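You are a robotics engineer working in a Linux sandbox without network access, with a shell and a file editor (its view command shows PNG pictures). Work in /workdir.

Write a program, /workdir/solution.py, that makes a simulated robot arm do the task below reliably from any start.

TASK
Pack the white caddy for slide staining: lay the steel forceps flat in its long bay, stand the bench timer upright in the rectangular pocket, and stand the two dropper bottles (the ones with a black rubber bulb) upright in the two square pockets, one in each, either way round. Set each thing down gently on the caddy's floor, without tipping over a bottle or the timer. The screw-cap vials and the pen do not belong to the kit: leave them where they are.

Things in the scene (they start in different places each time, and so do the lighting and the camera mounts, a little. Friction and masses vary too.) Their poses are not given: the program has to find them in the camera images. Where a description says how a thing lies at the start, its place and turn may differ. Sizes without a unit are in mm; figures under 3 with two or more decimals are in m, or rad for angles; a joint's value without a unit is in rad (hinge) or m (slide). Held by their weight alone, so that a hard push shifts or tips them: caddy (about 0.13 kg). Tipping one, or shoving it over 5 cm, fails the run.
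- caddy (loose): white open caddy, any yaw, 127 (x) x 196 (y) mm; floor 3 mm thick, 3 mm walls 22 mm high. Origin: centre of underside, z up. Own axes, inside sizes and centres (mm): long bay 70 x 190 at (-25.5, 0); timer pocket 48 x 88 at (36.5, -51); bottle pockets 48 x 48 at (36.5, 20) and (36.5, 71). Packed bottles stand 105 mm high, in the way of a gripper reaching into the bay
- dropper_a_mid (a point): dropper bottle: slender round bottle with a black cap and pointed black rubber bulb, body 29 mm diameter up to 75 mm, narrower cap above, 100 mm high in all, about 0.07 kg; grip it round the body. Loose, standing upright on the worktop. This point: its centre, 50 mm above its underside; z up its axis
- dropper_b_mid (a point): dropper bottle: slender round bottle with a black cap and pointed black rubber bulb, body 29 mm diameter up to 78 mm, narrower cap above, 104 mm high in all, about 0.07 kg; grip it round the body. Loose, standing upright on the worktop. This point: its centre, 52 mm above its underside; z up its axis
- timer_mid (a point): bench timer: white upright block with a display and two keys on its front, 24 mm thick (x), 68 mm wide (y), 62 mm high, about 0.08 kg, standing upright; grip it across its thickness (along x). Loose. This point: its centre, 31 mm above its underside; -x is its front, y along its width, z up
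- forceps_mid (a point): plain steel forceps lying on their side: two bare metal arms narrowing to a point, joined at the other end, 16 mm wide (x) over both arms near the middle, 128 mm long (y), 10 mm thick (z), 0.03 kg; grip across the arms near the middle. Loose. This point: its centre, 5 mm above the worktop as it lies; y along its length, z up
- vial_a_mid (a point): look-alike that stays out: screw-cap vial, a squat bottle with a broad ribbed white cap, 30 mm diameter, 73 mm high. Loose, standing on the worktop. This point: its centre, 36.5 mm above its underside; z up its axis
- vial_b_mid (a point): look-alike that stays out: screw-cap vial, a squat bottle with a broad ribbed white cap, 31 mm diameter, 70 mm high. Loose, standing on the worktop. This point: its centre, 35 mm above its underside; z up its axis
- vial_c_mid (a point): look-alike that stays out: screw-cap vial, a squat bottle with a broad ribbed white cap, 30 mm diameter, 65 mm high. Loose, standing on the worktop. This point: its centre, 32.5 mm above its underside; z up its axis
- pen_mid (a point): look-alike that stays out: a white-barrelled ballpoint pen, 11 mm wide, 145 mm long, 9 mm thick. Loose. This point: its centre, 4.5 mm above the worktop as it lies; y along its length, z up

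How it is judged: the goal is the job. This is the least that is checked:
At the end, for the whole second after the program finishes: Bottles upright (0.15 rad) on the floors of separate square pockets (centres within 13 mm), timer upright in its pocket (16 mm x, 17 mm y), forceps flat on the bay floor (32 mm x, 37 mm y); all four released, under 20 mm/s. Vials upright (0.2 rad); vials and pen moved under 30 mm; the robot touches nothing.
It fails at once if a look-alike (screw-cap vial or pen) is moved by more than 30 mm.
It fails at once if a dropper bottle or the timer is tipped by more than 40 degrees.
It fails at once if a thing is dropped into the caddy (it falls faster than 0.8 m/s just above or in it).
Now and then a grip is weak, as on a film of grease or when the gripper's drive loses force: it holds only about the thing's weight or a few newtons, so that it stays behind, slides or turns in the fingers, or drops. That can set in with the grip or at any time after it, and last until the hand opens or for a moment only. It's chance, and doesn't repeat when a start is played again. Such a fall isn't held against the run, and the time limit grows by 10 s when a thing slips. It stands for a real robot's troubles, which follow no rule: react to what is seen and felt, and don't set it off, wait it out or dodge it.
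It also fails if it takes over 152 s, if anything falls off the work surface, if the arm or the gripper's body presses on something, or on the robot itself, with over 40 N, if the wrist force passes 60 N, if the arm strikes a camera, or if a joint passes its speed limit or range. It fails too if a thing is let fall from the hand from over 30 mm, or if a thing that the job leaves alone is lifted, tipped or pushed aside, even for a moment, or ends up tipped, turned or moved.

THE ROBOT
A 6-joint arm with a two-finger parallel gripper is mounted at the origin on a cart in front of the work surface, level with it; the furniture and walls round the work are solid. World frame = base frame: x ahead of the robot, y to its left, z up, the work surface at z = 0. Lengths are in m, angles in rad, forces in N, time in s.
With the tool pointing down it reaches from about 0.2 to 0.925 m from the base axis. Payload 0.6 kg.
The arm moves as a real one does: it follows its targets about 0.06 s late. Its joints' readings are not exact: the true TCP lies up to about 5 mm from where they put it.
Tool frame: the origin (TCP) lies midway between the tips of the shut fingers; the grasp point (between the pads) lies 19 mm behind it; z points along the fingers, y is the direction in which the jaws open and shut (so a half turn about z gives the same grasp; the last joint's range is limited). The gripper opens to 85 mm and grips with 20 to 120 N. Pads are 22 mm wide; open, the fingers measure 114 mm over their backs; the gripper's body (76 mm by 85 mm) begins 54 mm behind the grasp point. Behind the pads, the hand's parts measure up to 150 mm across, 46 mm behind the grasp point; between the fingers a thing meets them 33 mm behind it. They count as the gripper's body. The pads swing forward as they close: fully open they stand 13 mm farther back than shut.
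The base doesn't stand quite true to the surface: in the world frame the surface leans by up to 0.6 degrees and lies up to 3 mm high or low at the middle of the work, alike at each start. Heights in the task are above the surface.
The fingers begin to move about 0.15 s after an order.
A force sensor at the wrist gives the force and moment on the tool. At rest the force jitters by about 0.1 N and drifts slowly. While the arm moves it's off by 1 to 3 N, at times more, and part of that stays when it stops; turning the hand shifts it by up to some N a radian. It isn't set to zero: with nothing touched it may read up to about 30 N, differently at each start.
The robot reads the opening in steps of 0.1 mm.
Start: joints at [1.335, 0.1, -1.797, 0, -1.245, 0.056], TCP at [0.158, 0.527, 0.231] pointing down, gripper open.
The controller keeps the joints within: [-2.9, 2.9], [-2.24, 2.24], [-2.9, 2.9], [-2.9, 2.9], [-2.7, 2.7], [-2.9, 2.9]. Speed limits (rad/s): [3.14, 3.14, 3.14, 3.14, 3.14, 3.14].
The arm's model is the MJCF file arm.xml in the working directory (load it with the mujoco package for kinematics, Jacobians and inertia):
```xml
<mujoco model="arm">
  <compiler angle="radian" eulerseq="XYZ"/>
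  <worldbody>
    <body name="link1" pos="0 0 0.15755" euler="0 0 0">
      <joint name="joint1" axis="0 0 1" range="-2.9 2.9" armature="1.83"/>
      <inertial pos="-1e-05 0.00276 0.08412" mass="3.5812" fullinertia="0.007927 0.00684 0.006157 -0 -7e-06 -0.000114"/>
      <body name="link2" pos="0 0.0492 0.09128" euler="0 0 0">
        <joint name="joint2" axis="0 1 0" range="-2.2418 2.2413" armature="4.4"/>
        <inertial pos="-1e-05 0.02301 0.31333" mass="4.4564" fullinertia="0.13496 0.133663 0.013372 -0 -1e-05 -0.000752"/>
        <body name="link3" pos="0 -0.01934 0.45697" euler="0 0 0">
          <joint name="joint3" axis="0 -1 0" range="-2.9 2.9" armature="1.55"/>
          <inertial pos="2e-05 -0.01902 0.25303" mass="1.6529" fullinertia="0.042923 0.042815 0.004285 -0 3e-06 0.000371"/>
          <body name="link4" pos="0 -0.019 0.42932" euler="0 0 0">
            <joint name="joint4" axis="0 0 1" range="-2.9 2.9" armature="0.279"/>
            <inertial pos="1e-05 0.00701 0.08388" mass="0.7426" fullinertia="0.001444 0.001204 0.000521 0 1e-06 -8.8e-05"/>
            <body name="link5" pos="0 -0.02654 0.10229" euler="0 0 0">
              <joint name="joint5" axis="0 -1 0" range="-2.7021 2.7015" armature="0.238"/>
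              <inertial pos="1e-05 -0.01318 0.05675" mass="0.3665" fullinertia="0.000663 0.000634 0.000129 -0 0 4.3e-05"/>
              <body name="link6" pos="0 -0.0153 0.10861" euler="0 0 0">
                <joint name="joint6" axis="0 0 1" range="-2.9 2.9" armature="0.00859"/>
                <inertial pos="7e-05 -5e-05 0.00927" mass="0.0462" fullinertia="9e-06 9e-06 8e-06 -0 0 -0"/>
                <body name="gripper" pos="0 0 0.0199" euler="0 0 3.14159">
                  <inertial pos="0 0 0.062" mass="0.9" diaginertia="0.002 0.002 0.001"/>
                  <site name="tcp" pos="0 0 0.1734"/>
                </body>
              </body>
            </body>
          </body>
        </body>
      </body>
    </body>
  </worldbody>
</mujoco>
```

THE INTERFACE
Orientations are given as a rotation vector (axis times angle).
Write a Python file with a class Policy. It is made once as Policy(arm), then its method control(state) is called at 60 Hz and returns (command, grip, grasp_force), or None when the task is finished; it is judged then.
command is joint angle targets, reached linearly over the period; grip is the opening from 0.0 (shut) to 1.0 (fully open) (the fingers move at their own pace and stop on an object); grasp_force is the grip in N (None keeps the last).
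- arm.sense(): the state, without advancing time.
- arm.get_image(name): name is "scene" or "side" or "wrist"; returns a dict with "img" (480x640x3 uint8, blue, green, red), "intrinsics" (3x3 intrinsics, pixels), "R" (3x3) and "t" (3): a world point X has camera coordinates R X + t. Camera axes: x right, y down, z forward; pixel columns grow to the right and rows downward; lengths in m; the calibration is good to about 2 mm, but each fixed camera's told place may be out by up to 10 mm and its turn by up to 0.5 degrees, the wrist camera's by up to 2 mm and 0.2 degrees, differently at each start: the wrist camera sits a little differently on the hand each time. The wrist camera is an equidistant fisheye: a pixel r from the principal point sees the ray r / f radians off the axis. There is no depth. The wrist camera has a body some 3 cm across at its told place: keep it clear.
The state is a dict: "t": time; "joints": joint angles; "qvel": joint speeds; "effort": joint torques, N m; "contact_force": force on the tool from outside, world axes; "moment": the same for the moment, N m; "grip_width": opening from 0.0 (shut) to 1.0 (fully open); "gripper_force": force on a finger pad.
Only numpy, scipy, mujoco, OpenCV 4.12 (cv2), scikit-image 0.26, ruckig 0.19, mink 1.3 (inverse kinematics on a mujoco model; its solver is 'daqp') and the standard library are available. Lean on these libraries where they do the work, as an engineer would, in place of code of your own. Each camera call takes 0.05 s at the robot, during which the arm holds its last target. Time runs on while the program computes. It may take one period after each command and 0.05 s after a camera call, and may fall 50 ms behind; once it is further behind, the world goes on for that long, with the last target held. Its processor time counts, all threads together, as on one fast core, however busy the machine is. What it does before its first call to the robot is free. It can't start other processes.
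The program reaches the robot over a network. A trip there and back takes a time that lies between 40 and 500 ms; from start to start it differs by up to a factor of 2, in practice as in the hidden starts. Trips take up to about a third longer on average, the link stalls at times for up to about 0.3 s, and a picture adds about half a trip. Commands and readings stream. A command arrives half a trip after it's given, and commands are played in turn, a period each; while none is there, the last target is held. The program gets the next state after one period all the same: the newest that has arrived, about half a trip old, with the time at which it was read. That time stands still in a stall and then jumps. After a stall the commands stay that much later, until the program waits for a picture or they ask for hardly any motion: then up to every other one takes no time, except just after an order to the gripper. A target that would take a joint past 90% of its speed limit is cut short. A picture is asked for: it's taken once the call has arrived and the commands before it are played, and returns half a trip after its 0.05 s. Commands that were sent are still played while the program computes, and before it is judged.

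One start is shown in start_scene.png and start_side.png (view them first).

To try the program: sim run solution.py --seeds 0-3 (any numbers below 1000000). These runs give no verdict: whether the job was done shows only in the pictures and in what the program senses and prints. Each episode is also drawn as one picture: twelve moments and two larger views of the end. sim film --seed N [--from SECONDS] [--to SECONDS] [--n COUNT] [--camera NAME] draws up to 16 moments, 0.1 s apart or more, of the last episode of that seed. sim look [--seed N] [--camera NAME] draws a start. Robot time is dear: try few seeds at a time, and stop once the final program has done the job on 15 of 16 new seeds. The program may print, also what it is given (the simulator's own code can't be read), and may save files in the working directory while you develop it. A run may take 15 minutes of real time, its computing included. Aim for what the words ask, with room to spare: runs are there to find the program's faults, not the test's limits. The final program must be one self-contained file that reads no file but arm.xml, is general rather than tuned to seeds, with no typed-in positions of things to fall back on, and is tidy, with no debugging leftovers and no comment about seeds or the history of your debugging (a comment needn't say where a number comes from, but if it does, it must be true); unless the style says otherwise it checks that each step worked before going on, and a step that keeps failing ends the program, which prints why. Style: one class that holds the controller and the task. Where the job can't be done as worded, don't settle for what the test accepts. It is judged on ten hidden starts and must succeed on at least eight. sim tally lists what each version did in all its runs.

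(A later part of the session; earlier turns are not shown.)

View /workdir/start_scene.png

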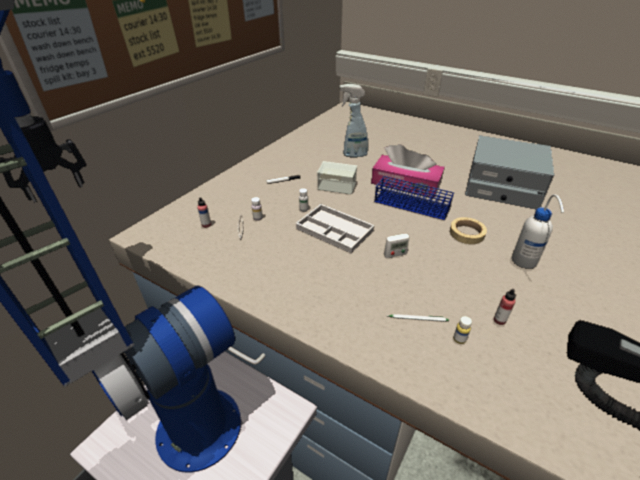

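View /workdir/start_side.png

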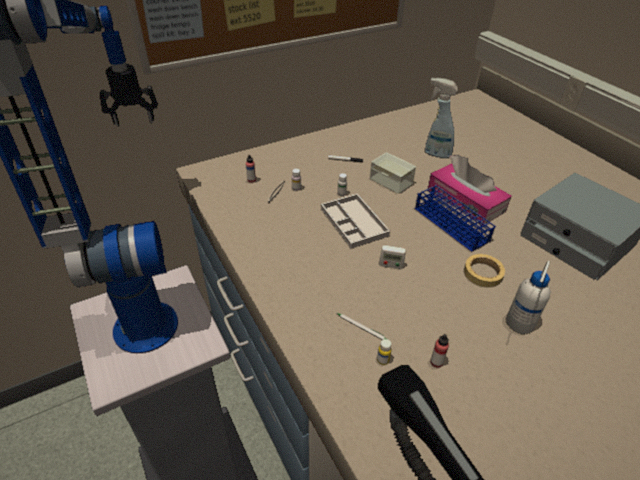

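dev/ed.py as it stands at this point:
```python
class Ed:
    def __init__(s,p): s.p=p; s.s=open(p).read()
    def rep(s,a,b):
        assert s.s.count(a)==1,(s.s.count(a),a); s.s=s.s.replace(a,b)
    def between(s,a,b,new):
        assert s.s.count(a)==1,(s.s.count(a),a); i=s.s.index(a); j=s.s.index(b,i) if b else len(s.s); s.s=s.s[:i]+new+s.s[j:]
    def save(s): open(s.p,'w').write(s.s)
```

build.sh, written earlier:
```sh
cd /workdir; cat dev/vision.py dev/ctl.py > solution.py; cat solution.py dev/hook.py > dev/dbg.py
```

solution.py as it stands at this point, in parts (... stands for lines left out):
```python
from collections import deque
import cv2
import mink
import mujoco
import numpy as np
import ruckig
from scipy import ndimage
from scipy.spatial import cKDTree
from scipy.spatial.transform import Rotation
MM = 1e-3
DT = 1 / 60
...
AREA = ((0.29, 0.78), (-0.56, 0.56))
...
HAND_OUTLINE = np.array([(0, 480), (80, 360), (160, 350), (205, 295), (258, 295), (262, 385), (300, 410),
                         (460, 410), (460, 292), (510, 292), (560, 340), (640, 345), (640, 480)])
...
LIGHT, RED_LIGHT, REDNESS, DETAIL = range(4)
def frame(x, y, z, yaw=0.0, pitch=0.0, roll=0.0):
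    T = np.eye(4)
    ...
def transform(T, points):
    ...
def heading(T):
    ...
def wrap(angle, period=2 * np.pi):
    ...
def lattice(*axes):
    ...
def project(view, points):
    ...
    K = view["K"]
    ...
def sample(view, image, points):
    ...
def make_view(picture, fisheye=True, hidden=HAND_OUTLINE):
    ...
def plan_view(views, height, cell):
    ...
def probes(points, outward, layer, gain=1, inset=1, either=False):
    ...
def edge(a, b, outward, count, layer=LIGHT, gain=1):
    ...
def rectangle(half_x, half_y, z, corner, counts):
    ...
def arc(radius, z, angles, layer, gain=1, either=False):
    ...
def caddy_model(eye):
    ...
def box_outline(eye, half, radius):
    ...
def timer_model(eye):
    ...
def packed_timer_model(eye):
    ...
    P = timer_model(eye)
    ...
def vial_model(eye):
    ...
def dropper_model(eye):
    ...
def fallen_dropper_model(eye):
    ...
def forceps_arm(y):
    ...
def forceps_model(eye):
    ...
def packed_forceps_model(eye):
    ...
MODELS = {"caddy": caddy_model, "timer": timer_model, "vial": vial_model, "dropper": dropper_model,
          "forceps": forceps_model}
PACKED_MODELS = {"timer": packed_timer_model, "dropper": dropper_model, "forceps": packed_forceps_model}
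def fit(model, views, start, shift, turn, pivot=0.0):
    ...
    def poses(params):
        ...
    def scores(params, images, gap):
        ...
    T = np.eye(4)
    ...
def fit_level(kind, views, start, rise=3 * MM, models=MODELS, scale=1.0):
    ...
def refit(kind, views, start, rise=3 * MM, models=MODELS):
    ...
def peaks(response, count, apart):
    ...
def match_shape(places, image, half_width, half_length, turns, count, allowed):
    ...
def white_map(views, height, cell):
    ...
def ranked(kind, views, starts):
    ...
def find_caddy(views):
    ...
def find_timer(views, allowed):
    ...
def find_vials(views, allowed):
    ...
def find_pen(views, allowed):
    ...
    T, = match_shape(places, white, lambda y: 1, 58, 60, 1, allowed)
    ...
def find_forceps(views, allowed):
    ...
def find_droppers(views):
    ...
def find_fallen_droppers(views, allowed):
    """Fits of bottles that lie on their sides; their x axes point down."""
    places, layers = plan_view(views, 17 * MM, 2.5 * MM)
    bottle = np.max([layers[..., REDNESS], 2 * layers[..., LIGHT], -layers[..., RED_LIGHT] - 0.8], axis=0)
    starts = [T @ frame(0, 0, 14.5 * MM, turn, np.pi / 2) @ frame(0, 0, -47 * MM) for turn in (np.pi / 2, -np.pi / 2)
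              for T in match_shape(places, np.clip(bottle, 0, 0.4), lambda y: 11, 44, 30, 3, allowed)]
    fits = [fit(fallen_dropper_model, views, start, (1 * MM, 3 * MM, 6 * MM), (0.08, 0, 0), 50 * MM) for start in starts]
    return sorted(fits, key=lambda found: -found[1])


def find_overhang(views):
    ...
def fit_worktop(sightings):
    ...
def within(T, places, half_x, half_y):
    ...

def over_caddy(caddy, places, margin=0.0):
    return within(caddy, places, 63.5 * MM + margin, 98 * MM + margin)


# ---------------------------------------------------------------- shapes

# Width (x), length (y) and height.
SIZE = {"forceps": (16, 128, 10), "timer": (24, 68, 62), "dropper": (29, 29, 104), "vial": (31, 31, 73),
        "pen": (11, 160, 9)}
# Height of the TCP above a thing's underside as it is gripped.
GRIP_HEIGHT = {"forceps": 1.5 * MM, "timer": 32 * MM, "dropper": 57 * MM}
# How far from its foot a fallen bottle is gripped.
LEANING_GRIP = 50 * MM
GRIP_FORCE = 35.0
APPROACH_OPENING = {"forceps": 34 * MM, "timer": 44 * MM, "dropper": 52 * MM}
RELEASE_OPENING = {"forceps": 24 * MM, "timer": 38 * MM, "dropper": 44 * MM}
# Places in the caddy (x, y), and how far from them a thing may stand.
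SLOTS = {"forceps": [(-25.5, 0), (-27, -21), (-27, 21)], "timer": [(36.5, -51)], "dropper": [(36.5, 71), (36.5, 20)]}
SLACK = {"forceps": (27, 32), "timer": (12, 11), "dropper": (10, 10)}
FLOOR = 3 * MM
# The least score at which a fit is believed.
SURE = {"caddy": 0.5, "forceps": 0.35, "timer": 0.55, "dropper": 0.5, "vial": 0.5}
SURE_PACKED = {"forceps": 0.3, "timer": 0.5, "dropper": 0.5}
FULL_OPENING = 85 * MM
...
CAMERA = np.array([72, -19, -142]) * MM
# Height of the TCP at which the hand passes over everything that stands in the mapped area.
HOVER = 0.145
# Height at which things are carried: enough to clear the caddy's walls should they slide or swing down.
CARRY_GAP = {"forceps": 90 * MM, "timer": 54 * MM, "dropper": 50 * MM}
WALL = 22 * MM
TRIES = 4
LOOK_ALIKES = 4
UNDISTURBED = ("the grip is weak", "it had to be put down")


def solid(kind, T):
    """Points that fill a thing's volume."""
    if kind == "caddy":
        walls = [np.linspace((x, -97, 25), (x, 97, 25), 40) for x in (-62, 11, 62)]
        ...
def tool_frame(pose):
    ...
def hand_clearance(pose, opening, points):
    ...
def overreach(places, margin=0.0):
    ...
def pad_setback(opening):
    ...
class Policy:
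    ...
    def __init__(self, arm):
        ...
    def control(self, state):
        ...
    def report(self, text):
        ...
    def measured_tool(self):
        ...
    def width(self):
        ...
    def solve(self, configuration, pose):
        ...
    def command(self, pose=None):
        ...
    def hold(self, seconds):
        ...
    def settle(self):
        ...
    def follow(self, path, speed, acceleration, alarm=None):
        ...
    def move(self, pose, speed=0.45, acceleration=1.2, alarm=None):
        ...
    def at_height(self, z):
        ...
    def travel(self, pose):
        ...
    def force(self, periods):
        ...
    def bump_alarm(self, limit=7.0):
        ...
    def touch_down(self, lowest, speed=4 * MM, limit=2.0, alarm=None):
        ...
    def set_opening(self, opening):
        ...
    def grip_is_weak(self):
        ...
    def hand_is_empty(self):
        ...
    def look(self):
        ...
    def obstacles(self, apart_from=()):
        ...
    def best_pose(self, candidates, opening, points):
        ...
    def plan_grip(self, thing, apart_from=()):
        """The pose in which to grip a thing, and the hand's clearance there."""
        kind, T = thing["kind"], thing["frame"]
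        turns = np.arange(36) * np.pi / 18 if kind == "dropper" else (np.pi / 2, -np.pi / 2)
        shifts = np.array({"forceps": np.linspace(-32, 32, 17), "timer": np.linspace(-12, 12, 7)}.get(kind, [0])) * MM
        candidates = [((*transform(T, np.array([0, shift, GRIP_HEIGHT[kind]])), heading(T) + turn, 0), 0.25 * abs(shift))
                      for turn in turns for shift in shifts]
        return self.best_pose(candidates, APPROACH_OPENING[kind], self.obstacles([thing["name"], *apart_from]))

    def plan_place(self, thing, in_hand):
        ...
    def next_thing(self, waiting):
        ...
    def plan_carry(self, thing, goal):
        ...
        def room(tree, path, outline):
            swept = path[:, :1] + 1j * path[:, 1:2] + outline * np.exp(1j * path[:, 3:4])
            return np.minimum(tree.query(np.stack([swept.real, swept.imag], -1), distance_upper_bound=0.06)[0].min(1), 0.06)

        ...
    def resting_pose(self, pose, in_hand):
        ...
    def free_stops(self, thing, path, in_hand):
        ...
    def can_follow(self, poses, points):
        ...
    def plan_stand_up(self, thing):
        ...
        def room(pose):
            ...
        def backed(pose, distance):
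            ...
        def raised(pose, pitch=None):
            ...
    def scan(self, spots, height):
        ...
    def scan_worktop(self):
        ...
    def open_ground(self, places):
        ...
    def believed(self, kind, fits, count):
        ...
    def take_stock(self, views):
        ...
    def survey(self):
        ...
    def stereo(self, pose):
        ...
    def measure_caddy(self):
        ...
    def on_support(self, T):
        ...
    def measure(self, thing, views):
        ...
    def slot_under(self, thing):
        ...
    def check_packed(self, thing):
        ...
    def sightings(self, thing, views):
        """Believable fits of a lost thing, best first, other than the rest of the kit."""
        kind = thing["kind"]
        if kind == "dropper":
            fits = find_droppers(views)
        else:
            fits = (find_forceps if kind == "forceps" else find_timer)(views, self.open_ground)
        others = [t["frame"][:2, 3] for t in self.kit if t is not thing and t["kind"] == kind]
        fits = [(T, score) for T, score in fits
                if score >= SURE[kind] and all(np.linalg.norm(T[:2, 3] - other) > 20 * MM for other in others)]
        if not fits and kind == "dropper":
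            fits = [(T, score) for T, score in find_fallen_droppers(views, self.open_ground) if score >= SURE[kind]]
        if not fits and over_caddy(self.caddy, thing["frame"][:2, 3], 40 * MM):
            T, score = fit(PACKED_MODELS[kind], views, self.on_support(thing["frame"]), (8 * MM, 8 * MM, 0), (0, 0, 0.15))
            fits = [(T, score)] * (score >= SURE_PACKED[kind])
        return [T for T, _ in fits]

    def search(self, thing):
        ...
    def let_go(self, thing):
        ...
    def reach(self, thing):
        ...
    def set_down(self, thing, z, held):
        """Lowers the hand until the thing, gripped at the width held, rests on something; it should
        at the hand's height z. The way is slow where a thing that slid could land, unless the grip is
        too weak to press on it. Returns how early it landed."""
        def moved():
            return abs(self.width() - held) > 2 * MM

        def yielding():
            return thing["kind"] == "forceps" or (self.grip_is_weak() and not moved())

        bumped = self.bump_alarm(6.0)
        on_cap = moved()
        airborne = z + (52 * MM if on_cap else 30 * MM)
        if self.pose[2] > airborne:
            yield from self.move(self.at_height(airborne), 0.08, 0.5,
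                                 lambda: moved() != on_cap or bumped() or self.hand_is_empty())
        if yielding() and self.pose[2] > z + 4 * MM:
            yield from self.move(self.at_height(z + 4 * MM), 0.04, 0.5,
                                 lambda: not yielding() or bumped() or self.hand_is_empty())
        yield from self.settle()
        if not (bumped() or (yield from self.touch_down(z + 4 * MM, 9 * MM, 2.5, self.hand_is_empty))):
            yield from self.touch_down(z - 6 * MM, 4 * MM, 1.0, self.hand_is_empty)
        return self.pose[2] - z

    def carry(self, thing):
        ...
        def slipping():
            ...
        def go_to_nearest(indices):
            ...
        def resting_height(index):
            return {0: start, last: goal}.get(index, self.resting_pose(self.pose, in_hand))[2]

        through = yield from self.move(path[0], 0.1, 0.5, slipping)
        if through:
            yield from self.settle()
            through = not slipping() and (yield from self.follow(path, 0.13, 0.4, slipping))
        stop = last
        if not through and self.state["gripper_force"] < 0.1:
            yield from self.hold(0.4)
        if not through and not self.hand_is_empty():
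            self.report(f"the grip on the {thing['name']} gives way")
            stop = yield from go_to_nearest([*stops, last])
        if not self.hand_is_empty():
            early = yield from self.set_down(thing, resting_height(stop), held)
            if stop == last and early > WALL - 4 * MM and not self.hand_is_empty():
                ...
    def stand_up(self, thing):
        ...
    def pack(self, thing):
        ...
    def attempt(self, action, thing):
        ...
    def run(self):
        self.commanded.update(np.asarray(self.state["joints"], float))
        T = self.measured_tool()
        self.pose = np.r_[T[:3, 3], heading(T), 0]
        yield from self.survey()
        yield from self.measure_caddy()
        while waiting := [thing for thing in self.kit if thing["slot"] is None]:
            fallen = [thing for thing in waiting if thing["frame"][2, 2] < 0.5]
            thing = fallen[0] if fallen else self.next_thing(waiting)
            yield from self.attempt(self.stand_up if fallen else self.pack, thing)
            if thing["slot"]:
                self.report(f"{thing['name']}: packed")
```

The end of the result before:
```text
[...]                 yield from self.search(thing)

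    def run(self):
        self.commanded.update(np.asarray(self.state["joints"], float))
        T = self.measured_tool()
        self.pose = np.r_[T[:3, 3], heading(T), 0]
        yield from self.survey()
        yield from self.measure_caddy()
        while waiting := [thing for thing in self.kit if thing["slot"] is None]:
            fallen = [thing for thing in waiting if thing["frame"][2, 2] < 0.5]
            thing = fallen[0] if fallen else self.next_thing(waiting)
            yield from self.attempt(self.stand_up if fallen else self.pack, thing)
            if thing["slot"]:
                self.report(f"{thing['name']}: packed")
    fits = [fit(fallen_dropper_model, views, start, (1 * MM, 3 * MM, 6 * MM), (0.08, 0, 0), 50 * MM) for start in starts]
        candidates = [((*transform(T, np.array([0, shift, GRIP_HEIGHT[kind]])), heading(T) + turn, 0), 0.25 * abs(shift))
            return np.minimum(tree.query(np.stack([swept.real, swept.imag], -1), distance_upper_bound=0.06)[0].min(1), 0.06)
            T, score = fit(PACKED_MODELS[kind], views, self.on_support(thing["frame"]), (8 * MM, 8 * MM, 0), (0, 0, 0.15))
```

```bash
cd /workdir/dev; python - <<'E'
from ed import Ed
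e=Ed('vision.py')
e.s='''"""Packs the slide-staining caddy: forceps, timer and two dropper bottles.

The wrist camera surveys the worktop, and outline models fitted to several pictures give each thing's
pose. A thing is measured again from close by, gripped from above, carried round the other things,
lowered until the wrist feels the floor, and looked at in its place. When a grip gives way, the thing
is put down or searched for, stood up if it is a fallen bottle, and gripped again.
"""
'''+e.s
e.rep('''    fits = [fit(fallen_dropper_model, views, start, (1 * MM, 3 * MM, 6 * MM), (0.08, 0, 0), 50 * MM) for start in starts]''','''    fits = [fit(fallen_dropper_model, views, T, (1 * MM, 3 * MM, 6 * MM), (0.08, 0, 0), 50 * MM) for T in starts]''')
e.save()
e=Ed('ctl.py')
e.between('        shifts = np.array({','        return self.best_pose(candidates, APP','''        shifts = {"forceps": np.linspace(-32, 32, 17), "timer": np.linspace(-12, 12, 7), "dropper": [0]}[kind]
        places = [(transform(T, np.array([0, s * MM, GRIP_HEIGHT[kind]])), 0.25 * abs(s) * MM) for s in shifts]
        candidates = [((*place, heading(T) + turn, 0), drawback) for turn in turns for place, drawback in places]
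''')
e.rep('''            return np.minimum(tree.query(np.stack([swept.real, swept.imag], -1), distance_upper_bound=0.06)[0].min(1), 0.06)
''','''            distances, _ = tree.query(np.stack([swept.real, swept.imag], -1), distance_upper_bound=0.06)
            return np.minimum(distances.min(1), 0.06)
''')
e.rep('''            T, score = fit(PACKED_MODELS[kind], views, self.on_support(thing["frame"]), (8 * MM, 8 * MM, 0), (0, 0, 0.15))
            fits = [(T, score)] * (score >= SURE_PACKED[kind])
''','''            T, score = fit_level(kind, views, self.on_support(thing["frame"]), 0, PACKED_MODELS, scale=2.5)
            fits = [(T, score)] if score >= SURE_PACKED[kind] else []
''')
e.rep("if stop == last and early > WALL - 4 * MM and not self.hand_is_empty():","if stop == last and early > WALL - 4 * MM and not slipping():")
e.rep('''UNDISTURBED =''','''# Troubles after which a thing's place is still known.
UNDISTURBED =''')
e.rep('''                self.report(f"{thing['name']}: packed")
''','''                x, y = transform(np.linalg.inv(self.caddy), thing["frame"][:3, 3])[:2] / MM - thing["slot"]
                self.report(f"{thing['name']}: packed, ({x:.1f}, {y:.1f}) mm from the middle of its place")
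''')
e.rep('''        on_cap = moved()
        airborne = z + (52 * MM if on_cap else 30 * MM)''','''        slid = moved()
        airborne = z + (52 * MM if slid else 30 * MM)''')
e.rep('moved() != on_cap','moved() != slid')
e.rep('# Places in the caddy (x, y), and how far from them a thing may stand.','# Places in the caddy (x, y), the middle of the bay first, and how far from them a thing may rest, in mm.')
e.rep('# Width (x), length (y) and height.','# Width (x), length (y) and height in mm; the pen with some spare at its ends.')
e.save()
E
cd ..; sh dev/build.sh; awk 'length>120' solution.py; python -m pyflakes solution.py 2>&1 | head; md5sum solution.py; sim run solution.py --seeds 100-103
```

```text
b3d62fa71d3243148dad704233c0d9fd  solution.py
seed 100: ran (92.9 s, 3.48 s of it while the program computed)
  peaks (forces smoothed over 0.04 s; joint_speed as a share of its limit): {'wrist_N': 7.7, 'joint_speed': 0.49}
  printed:
      34.2 s  forceps: packed, (0.6, -0.3) mm from the middle of its place
      53.9 s  timer: packed, (0.0, -1.4) mm from the middle of its place
      69.7 s  dropper 1: packed, (0.1, 0.3) mm from the middle of its place
      91.4 s  dropper 2: packed, (-0.3, 0.0) mm from the middle of its place
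seed 101: ran (121.39 s, 3.73 s of it while the program computed)
  peaks (forces smoothed over 0.04 s; joint_speed as a share of its limit): {'wrist_N': 11.89, 'joint_speed': 0.43}
  printed:
      22.6 s  the grip on the forceps gives way
      26.0 s  forceps: it had to be put down
      44.7 s  forceps: packed, (-0.6, -0.8) mm from the middle of its place
      50.4 s  the grip on the timer gives way
      56.1 s  timer: it had to be put down
      73.6 s  timer: packed, (1.8, -1.6) mm from the middle of its place
      97.4 s  dropper 1: packed, (0.3, 0.3) mm from the middle of its place
     119.8 s  dropper 2: packed, (0.6, -0.1) mm from the middle of its place
seed 102: ran (88.38 s, 3.9 s of it while the program computed)
  peaks (forces smoothed over 0.04 s; joint_speed as a share of its limit): {'wrist_N': 8.23, 'joint_speed': 0.31}
  printed:
      33.6 s  forceps: packed, (1.2, -0.2) mm from the middle of its place
      51.3 s  timer: packed, (0.2, -0.4) mm from the middle of its place
      68.5 s  dropper 1: packed, (-0.0, 0.5) mm from the middle of its place
      86.9 s  dropper 2: packed, (0.0, 0.0) mm from the middle of its place
seed 103: ran (106.77 s, 3.84 s of it while the program computed)
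  peaks (forces smoothed over 0.04 s; joint_speed as a share of its limit): {'wrist_N': 7.56, 'joint_speed': 0.49}
  printed:
      36.9 s  forceps: packed, (-2.1, 0.3) mm from the middle of its place
      58.5 s  timer: packed, (-3.0, 0.1) mm from the middle of its place
      66.5 s  the grip on the dropper 1 gives way
      71.2 s  dropper 1: it had to be put down
      86.6 s  dropper 1: packed, (-1.5, -0.3) mm from the middle of its place
     105.2 s  dropper 2: packed, (-1.1, -0.5) mm from the middle of its place
seed 100 drawn, picture: /workdir/pics/film_22_100.png
seed 101 drawn, picture: /workdir/pics/film_22_101.png
seed 102 drawn, picture: /workdir/pics/film_22_102.png
seed 103 drawn, picture: /workdir/pics/film_22_103.png
4 run
```

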